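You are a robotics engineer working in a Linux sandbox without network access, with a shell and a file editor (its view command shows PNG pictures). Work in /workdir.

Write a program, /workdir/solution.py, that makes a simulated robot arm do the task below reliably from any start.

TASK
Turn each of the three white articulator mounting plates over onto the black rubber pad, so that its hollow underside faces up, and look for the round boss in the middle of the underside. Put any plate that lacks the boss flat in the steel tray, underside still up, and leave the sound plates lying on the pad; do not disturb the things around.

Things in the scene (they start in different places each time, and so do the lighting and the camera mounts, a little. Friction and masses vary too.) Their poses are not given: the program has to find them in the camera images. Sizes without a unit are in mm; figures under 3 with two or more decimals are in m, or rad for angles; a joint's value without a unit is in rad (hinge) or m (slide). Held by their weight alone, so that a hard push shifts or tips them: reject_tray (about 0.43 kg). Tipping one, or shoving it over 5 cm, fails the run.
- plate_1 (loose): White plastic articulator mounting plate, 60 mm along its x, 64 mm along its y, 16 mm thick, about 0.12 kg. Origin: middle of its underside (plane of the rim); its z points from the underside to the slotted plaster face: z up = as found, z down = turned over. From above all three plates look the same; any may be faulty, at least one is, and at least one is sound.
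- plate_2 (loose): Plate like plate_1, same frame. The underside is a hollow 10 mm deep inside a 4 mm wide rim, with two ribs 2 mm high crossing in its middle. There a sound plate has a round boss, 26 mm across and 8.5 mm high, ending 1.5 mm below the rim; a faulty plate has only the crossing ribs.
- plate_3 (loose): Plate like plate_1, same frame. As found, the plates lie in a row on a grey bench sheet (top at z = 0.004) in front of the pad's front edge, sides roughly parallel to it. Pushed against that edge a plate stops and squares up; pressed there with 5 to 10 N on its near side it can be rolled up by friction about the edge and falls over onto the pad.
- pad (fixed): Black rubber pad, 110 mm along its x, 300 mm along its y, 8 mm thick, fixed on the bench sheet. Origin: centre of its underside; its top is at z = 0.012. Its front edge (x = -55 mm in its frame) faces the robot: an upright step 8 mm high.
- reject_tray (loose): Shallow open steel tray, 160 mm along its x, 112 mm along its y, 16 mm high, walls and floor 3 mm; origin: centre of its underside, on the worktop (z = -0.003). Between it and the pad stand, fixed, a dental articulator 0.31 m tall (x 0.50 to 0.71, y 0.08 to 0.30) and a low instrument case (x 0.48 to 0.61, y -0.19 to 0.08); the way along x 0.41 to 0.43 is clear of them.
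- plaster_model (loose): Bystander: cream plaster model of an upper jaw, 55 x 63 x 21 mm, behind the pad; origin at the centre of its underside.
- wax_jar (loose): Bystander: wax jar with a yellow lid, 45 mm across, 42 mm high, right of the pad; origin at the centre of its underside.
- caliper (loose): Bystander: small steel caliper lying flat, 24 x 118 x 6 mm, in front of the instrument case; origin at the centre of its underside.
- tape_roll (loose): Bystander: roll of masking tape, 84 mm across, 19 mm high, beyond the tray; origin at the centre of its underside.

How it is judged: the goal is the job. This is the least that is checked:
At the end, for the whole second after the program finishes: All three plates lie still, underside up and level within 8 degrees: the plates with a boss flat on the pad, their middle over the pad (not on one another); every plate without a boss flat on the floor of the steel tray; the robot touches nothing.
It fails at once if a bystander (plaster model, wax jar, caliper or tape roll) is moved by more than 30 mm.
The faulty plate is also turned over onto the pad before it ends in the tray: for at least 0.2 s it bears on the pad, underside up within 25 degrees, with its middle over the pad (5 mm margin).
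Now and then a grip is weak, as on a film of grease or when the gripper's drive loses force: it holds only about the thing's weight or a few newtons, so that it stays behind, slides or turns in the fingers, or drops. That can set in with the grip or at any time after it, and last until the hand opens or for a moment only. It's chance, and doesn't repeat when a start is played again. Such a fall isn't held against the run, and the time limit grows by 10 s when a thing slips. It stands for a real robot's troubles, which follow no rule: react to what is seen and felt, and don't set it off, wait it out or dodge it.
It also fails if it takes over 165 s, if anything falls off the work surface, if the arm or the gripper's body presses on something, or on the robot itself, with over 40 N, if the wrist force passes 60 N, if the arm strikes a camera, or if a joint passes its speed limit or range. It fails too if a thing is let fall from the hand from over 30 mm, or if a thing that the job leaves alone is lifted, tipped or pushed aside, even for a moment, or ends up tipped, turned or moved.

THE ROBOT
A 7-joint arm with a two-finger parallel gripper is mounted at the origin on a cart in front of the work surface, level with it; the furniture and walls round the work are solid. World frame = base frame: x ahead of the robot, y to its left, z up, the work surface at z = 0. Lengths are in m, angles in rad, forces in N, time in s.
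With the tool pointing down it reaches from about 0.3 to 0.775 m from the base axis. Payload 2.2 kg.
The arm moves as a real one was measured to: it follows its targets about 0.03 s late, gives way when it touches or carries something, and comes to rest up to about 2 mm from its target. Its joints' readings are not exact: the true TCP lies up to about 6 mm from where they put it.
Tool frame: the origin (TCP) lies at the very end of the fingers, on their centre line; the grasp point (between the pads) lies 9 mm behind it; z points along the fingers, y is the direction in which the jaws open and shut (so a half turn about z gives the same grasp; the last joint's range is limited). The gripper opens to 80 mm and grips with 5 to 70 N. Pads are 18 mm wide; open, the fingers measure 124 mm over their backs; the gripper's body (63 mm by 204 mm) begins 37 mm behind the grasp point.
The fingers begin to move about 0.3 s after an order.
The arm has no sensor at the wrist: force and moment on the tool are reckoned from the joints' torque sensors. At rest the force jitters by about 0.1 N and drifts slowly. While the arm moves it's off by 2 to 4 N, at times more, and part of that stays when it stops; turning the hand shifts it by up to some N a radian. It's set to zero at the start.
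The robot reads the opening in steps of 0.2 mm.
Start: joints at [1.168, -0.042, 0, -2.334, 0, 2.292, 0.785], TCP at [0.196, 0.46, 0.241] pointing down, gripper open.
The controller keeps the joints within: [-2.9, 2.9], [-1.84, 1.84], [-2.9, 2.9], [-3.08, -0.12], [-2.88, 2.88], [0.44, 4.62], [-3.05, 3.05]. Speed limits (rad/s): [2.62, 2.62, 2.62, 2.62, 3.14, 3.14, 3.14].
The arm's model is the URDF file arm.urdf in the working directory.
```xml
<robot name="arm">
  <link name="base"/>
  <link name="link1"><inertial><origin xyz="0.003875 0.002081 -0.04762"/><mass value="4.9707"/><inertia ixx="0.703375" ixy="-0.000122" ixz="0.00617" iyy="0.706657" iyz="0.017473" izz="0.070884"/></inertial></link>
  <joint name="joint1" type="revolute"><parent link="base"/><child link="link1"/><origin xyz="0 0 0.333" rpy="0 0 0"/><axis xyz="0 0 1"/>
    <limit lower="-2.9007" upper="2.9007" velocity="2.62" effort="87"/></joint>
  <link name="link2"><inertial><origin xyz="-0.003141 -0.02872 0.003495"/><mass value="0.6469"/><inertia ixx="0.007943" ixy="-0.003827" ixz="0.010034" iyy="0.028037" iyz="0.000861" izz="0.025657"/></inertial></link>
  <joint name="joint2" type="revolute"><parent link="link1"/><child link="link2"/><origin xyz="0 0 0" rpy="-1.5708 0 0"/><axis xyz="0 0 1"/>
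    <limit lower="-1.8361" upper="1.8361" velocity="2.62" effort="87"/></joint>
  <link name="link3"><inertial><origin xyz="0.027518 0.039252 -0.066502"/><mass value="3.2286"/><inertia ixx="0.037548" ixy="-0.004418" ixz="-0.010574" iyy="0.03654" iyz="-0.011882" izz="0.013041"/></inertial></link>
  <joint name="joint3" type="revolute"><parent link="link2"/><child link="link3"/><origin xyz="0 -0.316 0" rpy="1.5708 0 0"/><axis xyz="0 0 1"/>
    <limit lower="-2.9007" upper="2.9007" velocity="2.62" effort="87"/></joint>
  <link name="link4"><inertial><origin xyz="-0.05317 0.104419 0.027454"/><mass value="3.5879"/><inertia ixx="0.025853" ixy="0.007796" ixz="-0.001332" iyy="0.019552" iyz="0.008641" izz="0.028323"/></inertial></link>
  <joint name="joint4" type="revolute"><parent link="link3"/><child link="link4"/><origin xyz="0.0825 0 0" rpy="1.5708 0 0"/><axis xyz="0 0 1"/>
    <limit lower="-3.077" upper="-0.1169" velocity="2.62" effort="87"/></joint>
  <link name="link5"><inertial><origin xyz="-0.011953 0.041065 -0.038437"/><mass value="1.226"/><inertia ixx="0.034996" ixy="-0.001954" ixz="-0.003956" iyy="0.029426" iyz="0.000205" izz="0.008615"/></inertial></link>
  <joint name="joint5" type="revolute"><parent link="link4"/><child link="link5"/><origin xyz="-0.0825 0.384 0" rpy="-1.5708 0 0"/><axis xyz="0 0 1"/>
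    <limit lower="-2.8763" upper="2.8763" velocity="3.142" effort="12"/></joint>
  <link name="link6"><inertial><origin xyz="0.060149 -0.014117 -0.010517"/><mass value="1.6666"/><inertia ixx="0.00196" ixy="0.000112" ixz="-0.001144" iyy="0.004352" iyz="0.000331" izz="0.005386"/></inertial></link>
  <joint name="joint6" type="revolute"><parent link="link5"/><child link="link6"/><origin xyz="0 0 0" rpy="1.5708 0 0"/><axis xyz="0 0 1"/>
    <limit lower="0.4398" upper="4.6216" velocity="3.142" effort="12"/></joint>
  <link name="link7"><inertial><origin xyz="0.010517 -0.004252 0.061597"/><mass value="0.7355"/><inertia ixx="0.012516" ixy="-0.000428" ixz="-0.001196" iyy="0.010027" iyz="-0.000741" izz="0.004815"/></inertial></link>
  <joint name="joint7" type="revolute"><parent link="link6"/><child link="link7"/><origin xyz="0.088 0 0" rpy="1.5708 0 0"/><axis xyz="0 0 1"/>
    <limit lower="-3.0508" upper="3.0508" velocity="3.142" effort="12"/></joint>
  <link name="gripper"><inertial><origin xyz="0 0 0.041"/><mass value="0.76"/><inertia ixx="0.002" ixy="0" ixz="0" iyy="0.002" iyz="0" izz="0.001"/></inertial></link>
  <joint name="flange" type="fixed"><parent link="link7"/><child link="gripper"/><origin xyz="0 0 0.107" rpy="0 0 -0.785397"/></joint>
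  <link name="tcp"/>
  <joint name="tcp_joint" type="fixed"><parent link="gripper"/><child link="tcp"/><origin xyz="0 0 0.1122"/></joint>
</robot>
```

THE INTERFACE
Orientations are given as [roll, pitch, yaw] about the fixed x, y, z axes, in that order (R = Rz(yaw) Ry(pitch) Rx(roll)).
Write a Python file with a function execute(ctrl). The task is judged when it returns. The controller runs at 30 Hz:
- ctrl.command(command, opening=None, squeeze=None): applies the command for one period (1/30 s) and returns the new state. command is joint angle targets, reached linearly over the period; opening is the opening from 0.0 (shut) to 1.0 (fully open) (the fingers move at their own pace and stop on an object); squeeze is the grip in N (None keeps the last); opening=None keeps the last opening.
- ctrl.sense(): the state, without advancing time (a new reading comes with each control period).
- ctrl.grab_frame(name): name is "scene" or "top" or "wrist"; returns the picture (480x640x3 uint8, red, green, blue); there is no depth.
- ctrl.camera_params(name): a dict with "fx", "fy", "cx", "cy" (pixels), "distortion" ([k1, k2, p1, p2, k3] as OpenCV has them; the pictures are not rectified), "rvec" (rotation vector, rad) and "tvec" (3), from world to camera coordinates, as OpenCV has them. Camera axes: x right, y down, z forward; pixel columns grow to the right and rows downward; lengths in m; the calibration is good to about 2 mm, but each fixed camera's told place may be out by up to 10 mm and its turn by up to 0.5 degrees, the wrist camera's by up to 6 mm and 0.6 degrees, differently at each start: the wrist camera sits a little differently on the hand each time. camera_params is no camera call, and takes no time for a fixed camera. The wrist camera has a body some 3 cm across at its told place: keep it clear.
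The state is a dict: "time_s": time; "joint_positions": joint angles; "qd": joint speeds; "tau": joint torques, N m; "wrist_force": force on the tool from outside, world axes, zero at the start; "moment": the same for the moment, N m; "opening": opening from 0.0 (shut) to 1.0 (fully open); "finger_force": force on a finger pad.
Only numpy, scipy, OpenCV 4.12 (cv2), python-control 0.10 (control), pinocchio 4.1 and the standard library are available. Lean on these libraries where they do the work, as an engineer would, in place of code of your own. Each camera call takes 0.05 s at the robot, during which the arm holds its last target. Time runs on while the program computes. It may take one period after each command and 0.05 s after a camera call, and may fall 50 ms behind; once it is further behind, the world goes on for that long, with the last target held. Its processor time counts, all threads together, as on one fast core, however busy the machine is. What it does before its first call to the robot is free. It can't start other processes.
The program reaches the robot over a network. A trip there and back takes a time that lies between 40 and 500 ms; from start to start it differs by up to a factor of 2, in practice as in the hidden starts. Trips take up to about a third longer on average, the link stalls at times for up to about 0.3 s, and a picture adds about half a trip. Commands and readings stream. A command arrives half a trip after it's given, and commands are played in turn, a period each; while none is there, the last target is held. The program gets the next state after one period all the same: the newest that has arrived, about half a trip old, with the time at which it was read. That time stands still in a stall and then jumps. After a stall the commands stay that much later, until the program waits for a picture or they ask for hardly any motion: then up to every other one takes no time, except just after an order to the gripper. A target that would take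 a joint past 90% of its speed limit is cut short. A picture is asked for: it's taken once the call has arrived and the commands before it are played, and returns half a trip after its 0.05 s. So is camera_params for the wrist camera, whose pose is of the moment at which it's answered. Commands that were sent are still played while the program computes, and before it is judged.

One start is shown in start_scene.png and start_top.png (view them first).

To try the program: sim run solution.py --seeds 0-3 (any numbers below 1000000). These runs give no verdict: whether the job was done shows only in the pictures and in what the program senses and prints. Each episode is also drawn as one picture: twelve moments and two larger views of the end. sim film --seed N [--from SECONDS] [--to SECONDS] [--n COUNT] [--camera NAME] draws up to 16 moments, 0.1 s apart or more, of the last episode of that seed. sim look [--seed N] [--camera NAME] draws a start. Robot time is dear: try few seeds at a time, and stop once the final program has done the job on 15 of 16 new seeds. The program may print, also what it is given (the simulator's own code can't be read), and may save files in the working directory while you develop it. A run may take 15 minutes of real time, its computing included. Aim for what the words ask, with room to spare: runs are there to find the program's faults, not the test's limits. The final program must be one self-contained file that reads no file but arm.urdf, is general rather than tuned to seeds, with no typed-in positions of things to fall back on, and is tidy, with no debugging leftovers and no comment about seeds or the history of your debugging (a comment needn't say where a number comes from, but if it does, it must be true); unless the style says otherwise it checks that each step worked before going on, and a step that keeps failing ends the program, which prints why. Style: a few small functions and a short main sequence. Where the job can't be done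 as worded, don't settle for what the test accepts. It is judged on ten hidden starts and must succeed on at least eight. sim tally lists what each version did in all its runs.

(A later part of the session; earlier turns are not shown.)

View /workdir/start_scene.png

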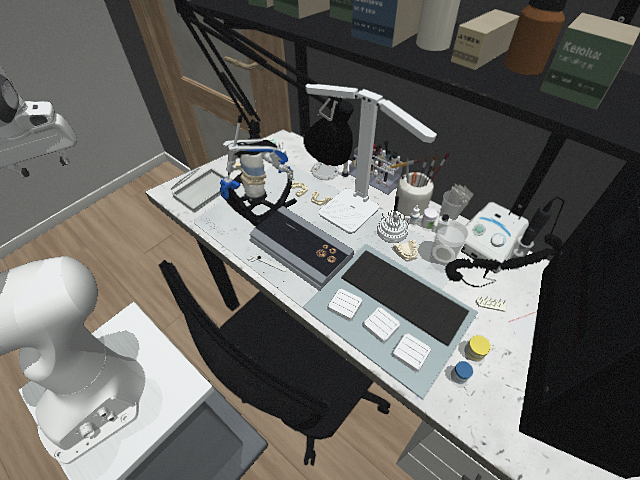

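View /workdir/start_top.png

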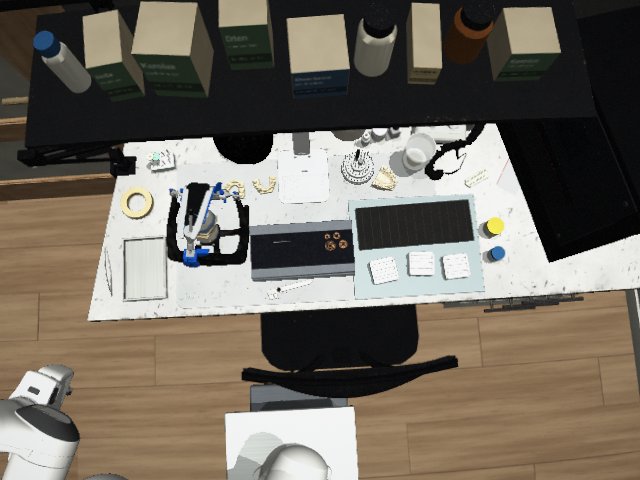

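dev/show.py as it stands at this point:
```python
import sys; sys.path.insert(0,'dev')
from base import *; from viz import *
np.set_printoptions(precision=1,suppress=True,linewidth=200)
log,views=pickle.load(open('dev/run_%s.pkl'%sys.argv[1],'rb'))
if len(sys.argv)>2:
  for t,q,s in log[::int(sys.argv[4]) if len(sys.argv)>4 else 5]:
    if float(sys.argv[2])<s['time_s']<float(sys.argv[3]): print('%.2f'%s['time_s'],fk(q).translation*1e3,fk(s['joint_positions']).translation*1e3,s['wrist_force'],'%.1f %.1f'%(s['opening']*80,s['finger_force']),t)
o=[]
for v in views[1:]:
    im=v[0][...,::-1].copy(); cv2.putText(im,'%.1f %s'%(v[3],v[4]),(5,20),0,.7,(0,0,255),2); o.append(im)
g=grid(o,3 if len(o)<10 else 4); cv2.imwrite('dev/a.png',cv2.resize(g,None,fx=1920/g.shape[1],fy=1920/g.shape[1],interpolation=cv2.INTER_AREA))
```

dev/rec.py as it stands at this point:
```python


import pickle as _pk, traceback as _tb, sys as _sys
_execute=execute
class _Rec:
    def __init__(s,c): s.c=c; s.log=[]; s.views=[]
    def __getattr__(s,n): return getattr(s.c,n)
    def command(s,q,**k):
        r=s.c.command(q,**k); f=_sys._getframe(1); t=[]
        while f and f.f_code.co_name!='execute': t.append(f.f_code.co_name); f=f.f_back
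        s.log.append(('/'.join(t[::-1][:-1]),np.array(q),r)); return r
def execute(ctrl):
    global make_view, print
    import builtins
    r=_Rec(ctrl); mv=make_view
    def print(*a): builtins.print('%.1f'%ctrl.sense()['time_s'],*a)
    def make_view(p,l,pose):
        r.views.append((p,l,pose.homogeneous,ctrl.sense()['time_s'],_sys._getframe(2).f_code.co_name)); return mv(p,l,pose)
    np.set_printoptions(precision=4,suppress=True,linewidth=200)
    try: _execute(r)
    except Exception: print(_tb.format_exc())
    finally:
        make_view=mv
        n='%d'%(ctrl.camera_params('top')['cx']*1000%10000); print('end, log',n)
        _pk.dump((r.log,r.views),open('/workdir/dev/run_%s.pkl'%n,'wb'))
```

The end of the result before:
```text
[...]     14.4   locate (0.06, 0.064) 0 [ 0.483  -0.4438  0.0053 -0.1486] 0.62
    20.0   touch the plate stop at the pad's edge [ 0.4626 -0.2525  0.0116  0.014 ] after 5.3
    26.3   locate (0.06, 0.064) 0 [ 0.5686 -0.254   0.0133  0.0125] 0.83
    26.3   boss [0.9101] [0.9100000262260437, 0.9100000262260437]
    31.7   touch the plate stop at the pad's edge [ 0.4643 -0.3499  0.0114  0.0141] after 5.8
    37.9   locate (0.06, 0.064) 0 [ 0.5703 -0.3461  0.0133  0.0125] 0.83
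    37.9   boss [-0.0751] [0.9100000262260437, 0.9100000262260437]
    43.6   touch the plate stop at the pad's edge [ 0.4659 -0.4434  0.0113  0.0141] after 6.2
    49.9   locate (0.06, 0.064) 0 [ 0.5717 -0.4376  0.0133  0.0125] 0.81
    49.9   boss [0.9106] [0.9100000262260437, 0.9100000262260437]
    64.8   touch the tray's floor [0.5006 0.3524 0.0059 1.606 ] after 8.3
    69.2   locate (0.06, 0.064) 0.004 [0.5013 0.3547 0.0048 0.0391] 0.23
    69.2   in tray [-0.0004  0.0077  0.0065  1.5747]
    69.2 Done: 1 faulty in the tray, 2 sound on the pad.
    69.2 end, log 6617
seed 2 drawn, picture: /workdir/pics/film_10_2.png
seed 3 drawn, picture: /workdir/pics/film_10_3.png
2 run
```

View /workdir/pics/film_10_3.png

```bash
cd /workdir; sed -i "s/ctrl.camera_params('top')\['cx'\]\*1000%10000/ctrl.camera_params('top')['tvec'][0]*1e7%10000/" dev/rec.py; python3 dev/show.py 6617 51 68 6
```

View /workdir/dev/a.png

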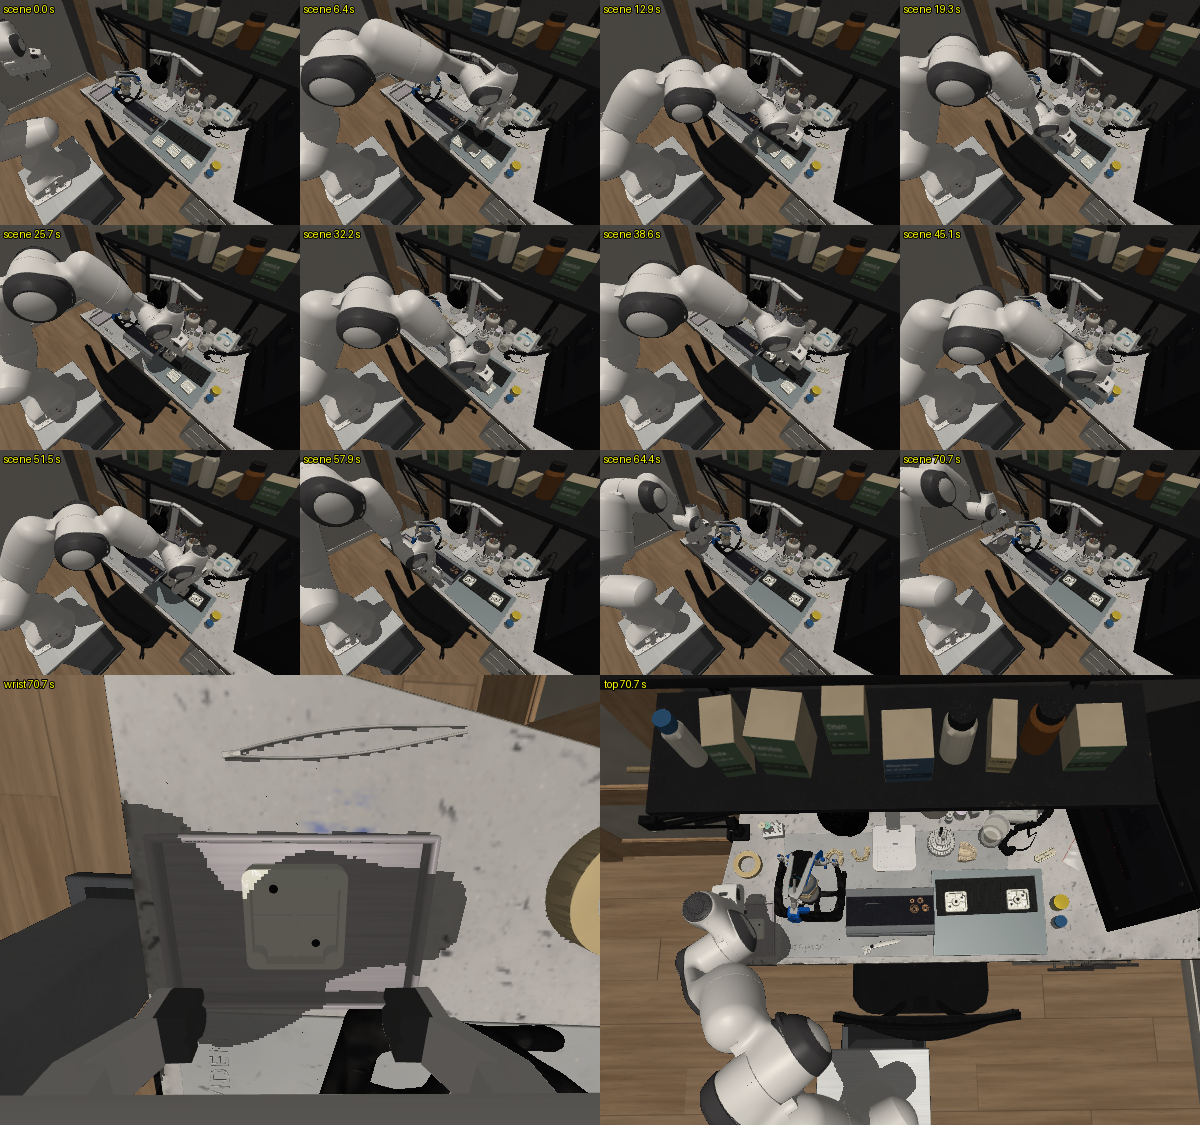

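```text
51.19 [ 567.6 -352.4   60.1] [ 553.2 -385.1   80.7] [-0.7 -3.2 -2.4] 78.9 0.0 reject/carry/move
51.39 [ 570.2 -346.3   56.4] [ 560.2 -368.5   70.5] [-1.4 -1.4 -1.4] 80.0 0.0 reject/carry/move
51.59 [ 570.3 -346.1   56.3] [ 567.1 -352.2   60.6] [-0.6 -0.7 -2.5] 80.0 0.0 reject/carry/jaws/wait
51.79 [ 570.3 -346.1   56.3] [ 570.2 -345.1   55.9] [-0.7 -0.3 -0.8] 80.0 0.0 reject/carry/jaws/wait
51.98 [ 570.3 -346.1   55.7] [ 569.7 -346.1   55.9] [-0.4 -0.8 -1.3] 80.0 0.0 reject/carry/move
52.19 [ 570.3 -346.1   47.7] [ 569.7 -346.1   55.9] [-0.4 -0.5 -1.6] 80.0 0.0 reject/carry/move
52.39 [ 570.3 -346.1   32.5] [ 569.8 -346.1   55.9] [-0.4 -0.4 -1.7] 80.0 0.0 reject/carry/move
52.59 [ 570.3 -346.1   22.5] [ 569.  -345.6   50.4] [-2.7 -0.9  0.3] 80.0 0.0 reject/carry/move
52.79 [ 570.3 -346.1   21.3] [ 568.5 -345.2   33.2] [-0.4 -1.8 -0.3] 80.0 0.0 reject/carry/move
52.98 [ 570.3 -346.1   21.3] [ 568.9 -345.4   22.1] [-0.1 -1.3 -0.2] 80.0 0.0 reject/carry/jaws
53.19 [ 570.3 -346.1   21.3] [ 569.4 -345.7   21. ] [-1.2 -1.  -1. ] 80.0 0.0 reject/carry/jaws
53.38 [ 570.3 -346.1   21.3] [ 569.4 -345.8   21.1] [-1.  -0.5 -1. ] 80.0 0.0 reject/carry/jaws
53.59 [ 570.3 -346.1   21.3] [ 569.4 -345.8   21.1] [-1.1 -0.7 -1.4] 73.1 0.0 reject/carry/jaws
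53.78 [ 570.3 -346.1   21.3] [ 569.4 -345.8   21.1] [-1.4 -0.5 -1. ] 59.3 35.0 reject/carry/jaws/wait
53.99 [ 570.3 -346.1   21.3] [ 569.4 -345.8   21.1] [-1.5 -0.4 -1. ] 59.3 27.3 reject/carry/jaws/wait
54.19 [ 570.3 -346.1   22. ] [ 569.4 -345.8   21.1] [-1.4 -0.5 -1. ] 59.3 27.1 reject/carry/move
54.39 [ 570.3 -346.1   27.5] [ 569.4 -345.8   21.1] [-1.5 -0.5 -1. ] 59.3 27.1 reject/carry/move
54.58 [ 570.3 -346.1   31.8] [ 569.4 -345.8   21.1] [-1.5 -0.5 -0.9] 59.3 27.1 reject/carry/move
54.79 [ 570.2 -346.1   32. ] [ 570.5 -346.4   24.1] [-1.6 -0.5 -3.7] 59.3 27.1 reject/carry/move
54.99 [ 562.4 -346.1   32. ] [ 570.6 -346.5   31.3] [-0.9 -1.4 -4.5] 59.3 27.1 reject/carry/move
55.19 [ 530.2 -346.1   32. ] [ 569.8 -346.    30.7] [ 0.2 -1.3 -4.5] 59.3 27.1 reject/carry/move
55.38 [ 490.3 -346.1   32. ] [ 566.5 -345.8   30.1] [ 1.7 -1.  -3.7] 59.3 27.1 reject/carry/move
55.59 [ 457.3 -341.4   32. ] [ 536.  -347.1   30. ] [ 0.7 -0.7 -2.2] 59.3 27.1 reject/carry/move
55.79 [ 446.5 -321.8   32. ] [ 494.2 -347.6   30.5] [-0.3 -0.4 -3.6] 59.3 27.1 reject/carry/move
55.99 [ 442.8 -297.4   32. ] [ 458.7 -344.3   30.3] [-0.2 -2.3 -2.6] 59.3 27.1 reject/carry/move
56.19 [ 439.2 -272.9   32. ] [ 446.5 -324.9   30.6] [-1.4 -2.8 -3.3] 59.3 27.1 reject/carry/move
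56.38 [ 435.7 -248.5   32. ] [ 444.9 -299.4   30.4] [-0.2 -2.9 -3.7] 59.3 27.1 reject/carry/move
56.59 [ 432.2 -223.6   32. ] [ 440.4 -275.    30.6] [-0.  -1.3 -2.7] 59.3 27.1 reject/carry/move
56.78 [ 430.2 -192.1   32. ] [ 437.3 -250.9   30.6] [-1.7 -2.4 -2.5] 59.3 27.1 reject/carry/move
56.99 [ 430.  -152.9   32. ] [ 433.4 -225.7   30.6] [-2.8 -3.4 -2.2] 59.3 27.1 reject/carry/move
57.19 [ 430.  -112.9   32. ] [ 430.7 -196.5   30.6] [-2.4 -3.1 -1.8] 59.3 27.1 reject/carry/move
57.39 [430.  -72.9  32. ] [ 430.7 -156.6   30.7] [-1.8 -2.8 -3.1] 59.3 27.1 reject/carry/move
57.58 [430.  -32.9  32. ] [ 430.5 -118.1   30.8] [-1.5 -0.8 -2.7] 59.3 27.1 reject/carry/move
57.78 [430.    7.1  32. ] [430.4 -78.1  30.9] [-1.3 -2.6 -2.3] 59.3 27.1 reject/carry/move
57.99 [430.   47.1  32. ] [430.3 -36.4  30.9] [-0.8 -3.  -2.5] 59.3 27.1 reject/carry/move
58.17 [430.   87.1  32. ] [430.2   0.3  31. ] [-1.2 -1.3 -3.4] 59.3 27.1 reject/carry/move
58.39 [430.  127.1  32. ] [428.9  43.5  31.4] [-1.6 -2.6 -3.1] 59.3 27.1 reject/carry/move
58.58 [430.  167.1  32. ] [428.7  81.7  32.4] [-3.3 -3.7 -2.3] 59.3 27.1 reject/carry/move
58.78 [430.  207.1  32. ] [428.8 121.6  32. ] [-0.9 -2.6 -4.8] 59.3 27.1 reject/carry/move
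58.99 [430.  247.1  32. ] [428.6 163.2  32.2] [-1.1 -3.  -2.3] 59.3 27.1 reject/carry/move
59.18 [430.  287.1  32. ] [428.6 201.3  32.1] [-1.4 -2.3 -4.3] 59.3 27.1 reject/carry/move
59.38 [430.1 326.4  32. ] [428.5 241.2  32.1] [-2.  -3.7 -1.9] 59.3 27.1 reject/carry/move
59.59 [433.1 350.3  32. ] [428.4 282.7  32.1] [-1.5 -2.9 -2.8] 59.3 27.1 reject/carry/move
59.79 [439.9 353.   32. ] [428.3 322.3  32. ] [-3.3 -2.4 -4.1] 59.3 27.1 reject/carry/move
59.98 [447.2 353.   32. ] [430.2 349.9  31.6] [-2.1 -2.1 -2.4] 59.3 27.1 reject/carry/move
60.18 [454.5 353.   32. ] [438.3 351.6  31.5] [-2.5  0.5 -3.8] 59.3 27.1 reject/carry/move
60.38 [461.8 353.   32. ] [445.3 351.5  31.6] [-3.6 -1.7 -3. ] 59.3 27.1 reject/carry/move
60.58 [473.5 353.   32. ] [452.6 351.5  31.5] [-2.8  0.4 -3.4] 59.3 27.1 reject/carry/move
60.79 [495.3 353.   32. ] [460.2 351.6  31.5] [-3.1 -1.2 -1.3] 59.3 27.1 reject/carry/move
60.99 [501.8 353.   32. ] [469.6 351.9  31.7] [-3.  -0.  -2.6] 59.3 27.1 reject/carry/move
61.19 [501.8 353.   31.6] [492.4 351.8  31.7] [ 0.1 -1.2 -3.1] 59.3 27.1 reject/put_down/move
61.38 [501.8 353.   25.6] [502.  351.8  30.9] [-1.1 -0.7 -2.7] 59.3 27.1 reject/put_down/move
61.58 [501.8 353.   16.5] [501.3 352.9  30.9] [-0.5 -0.8 -3.4] 59.3 27.1 reject/put_down/move
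61.79 [501.8 353.   14.3] [500.  352.   27.1] [-1.3 -0.4 -2.9] 59.3 27.1 reject/put_down/move
61.98 [501.8 353.   14.3] [500.  351.9  16. ] [-0.1  0.4 -1.8] 59.3 27.1 reject/put_down/touch/wait
62.18 [501.8 353.   14.3] [500.5 352.3  13.2] [-0.6 -1.8 -2.1] 59.3 27.1 reject/put_down/touch/wait
62.38 [501.8 353.   14.3] [500.8 352.5  13.4] [-0.9 -1.5 -2. ] 59.3 27.1 reject/put_down/touch/wait
62.59 [501.8 353.   13.6] [500.8 352.5  13.4] [-1.2 -1.5 -1.8] 59.3 27.1 reject/put_down/touch
62.79 [501.8 353.   12.6] [500.8 352.5  13.4] [-1.4 -1.5 -1.9] 59.3 27.1 reject/put_down/touch
62.98 [501.8 353.   11.6] [500.8 352.5  13.3] [-1.5 -1.3 -1.8] 59.3 27.1 reject/put_down/touch
63.19 [501.8 353.   10.6] [500.3 352.2  12.3] [-1.2 -1.4 -0.6] 59.3 27.1 reject/put_down/touch
63.39 [501.8 353.    9.6] [500.2 352.1  11.4] [-0.8 -0.7 -0.5] 59.3 27.1 reject/put_down/touch
63.59 [501.8 353.    8.6] [500.3 352.1  10.3] [-1.3 -0.4 -1. ] 59.3 27.1 reject/put_down/touch
63.79 [501.8 353.    7.6] [500.3 352.1   9.3] [-1.7 -0.6 -1.5] 59.3 27.1 reject/put_down/touch
63.99 [501.8 353.    6.6] [500.4 352.2   8.7] [-2.  -0.8 -1.5] 59.3 27.1 reject/put_down/touch
64.19 [501.8 353.    5.6] [500.5 352.3   8.5] [-2.1 -1.4  0.7] 59.3 27.1 reject/put_down/touch
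64.39 [501.8 353.    4.6] [500.6 352.4   8.3] [-2.1 -1.8  1.5] 59.3 27.1 reject/put_down/touch
64.58 [501.8 353.    3.6] [500.6 352.4   7.1] [-2.4 -1.5  2. ] 59.5 27.1 reject/put_down/touch
64.78 [501.8 353.    2.6] [500.6 352.4   6.2] [-2.4 -1.8  2.4] 59.5 27.1 reject/put_down/touch
64.98 [501.6 352.9   2.9] [500.6 352.4   5.1] [-3.1 -1.5  2.5] 59.5 27.1 reject/put_down/move
65.19 [500.8 352.5   5.2] [500.6 352.4   4.1] [-3.1 -1.9  2.7] 59.5 27.1 reject/put_down/move
65.38 [500.6 352.4   5.9] [500.6 352.4   3.6] [-2.8 -1.7  1.5] 59.5 27.1 reject/put_down/jaws
65.59 [500.6 352.4   5.9] [500.6 352.4   3.7] [-2.2 -1.6 -0.8] 59.5 27.1 reject/put_down/jaws
65.79 [500.6 352.4   5.9] [500.6 352.4   4.4] [-1.  -1.6 -2. ] 59.5 27.1 reject/put_down/jaws
65.98 [500.6 352.4   5.9] [500.4 352.3   4.6] [-0.5 -1.4 -2.6] 59.5 27.1 reject/put_down/jaws
66.18 [500.6 352.4   5.9] [500.7 352.4   5.1] [-1.3 -1.6 -2.3] 63.9 0.0 reject/put_down/jaws/wait
66.39 [500.6 352.4   5.9] [500.7 352.4   5.2] [-1.7 -1.3 -2.3] 64.5 0.0 reject/put_down/jaws/wait
66.59 [500.6 352.4   6.5] [500.7 352.4   5.2] [-1.7 -1.3 -2.2] 64.5 0.0 reject/put_down/move
66.79 [500.6 352.4  14.5] [500.7 352.4   5.2] [-1.8 -1.3 -2.2] 64.5 0.0 reject/put_down/move
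66.99 [500.6 352.4  27.2] [500.7 352.5   5.3] [-1.7 -1.3 -2.3] 64.5 0.0 reject/put_down/move
67.18 [500.6 352.4  30.9] [501.3 352.9  10.4] [-0.1 -1.1 -4.2] 64.5 0.0 reject/put_down/move
67.39 [500.6 352.4  31.8] [501.3 352.9  26.7] [-0.7 -1.6 -2.1] 64.5 0.0 reject/look/move
67.58 [500.8 352.5  54.2] [500.7 352.5  30.7] [-1.3 -0.  -4.1] 64.5 0.0 reject/look/move
67.79 [501.3 352.8  86. ] [500.4 352.3  30.5] [-1.4 -0.7 -3.8] 64.5 0.0 reject/look/move
67.98 [501.3 352.9  90. ] [502.  353.4  43.9] [-1.6  0.7 -5.1] 64.5 0.0 reject/look/wait
```

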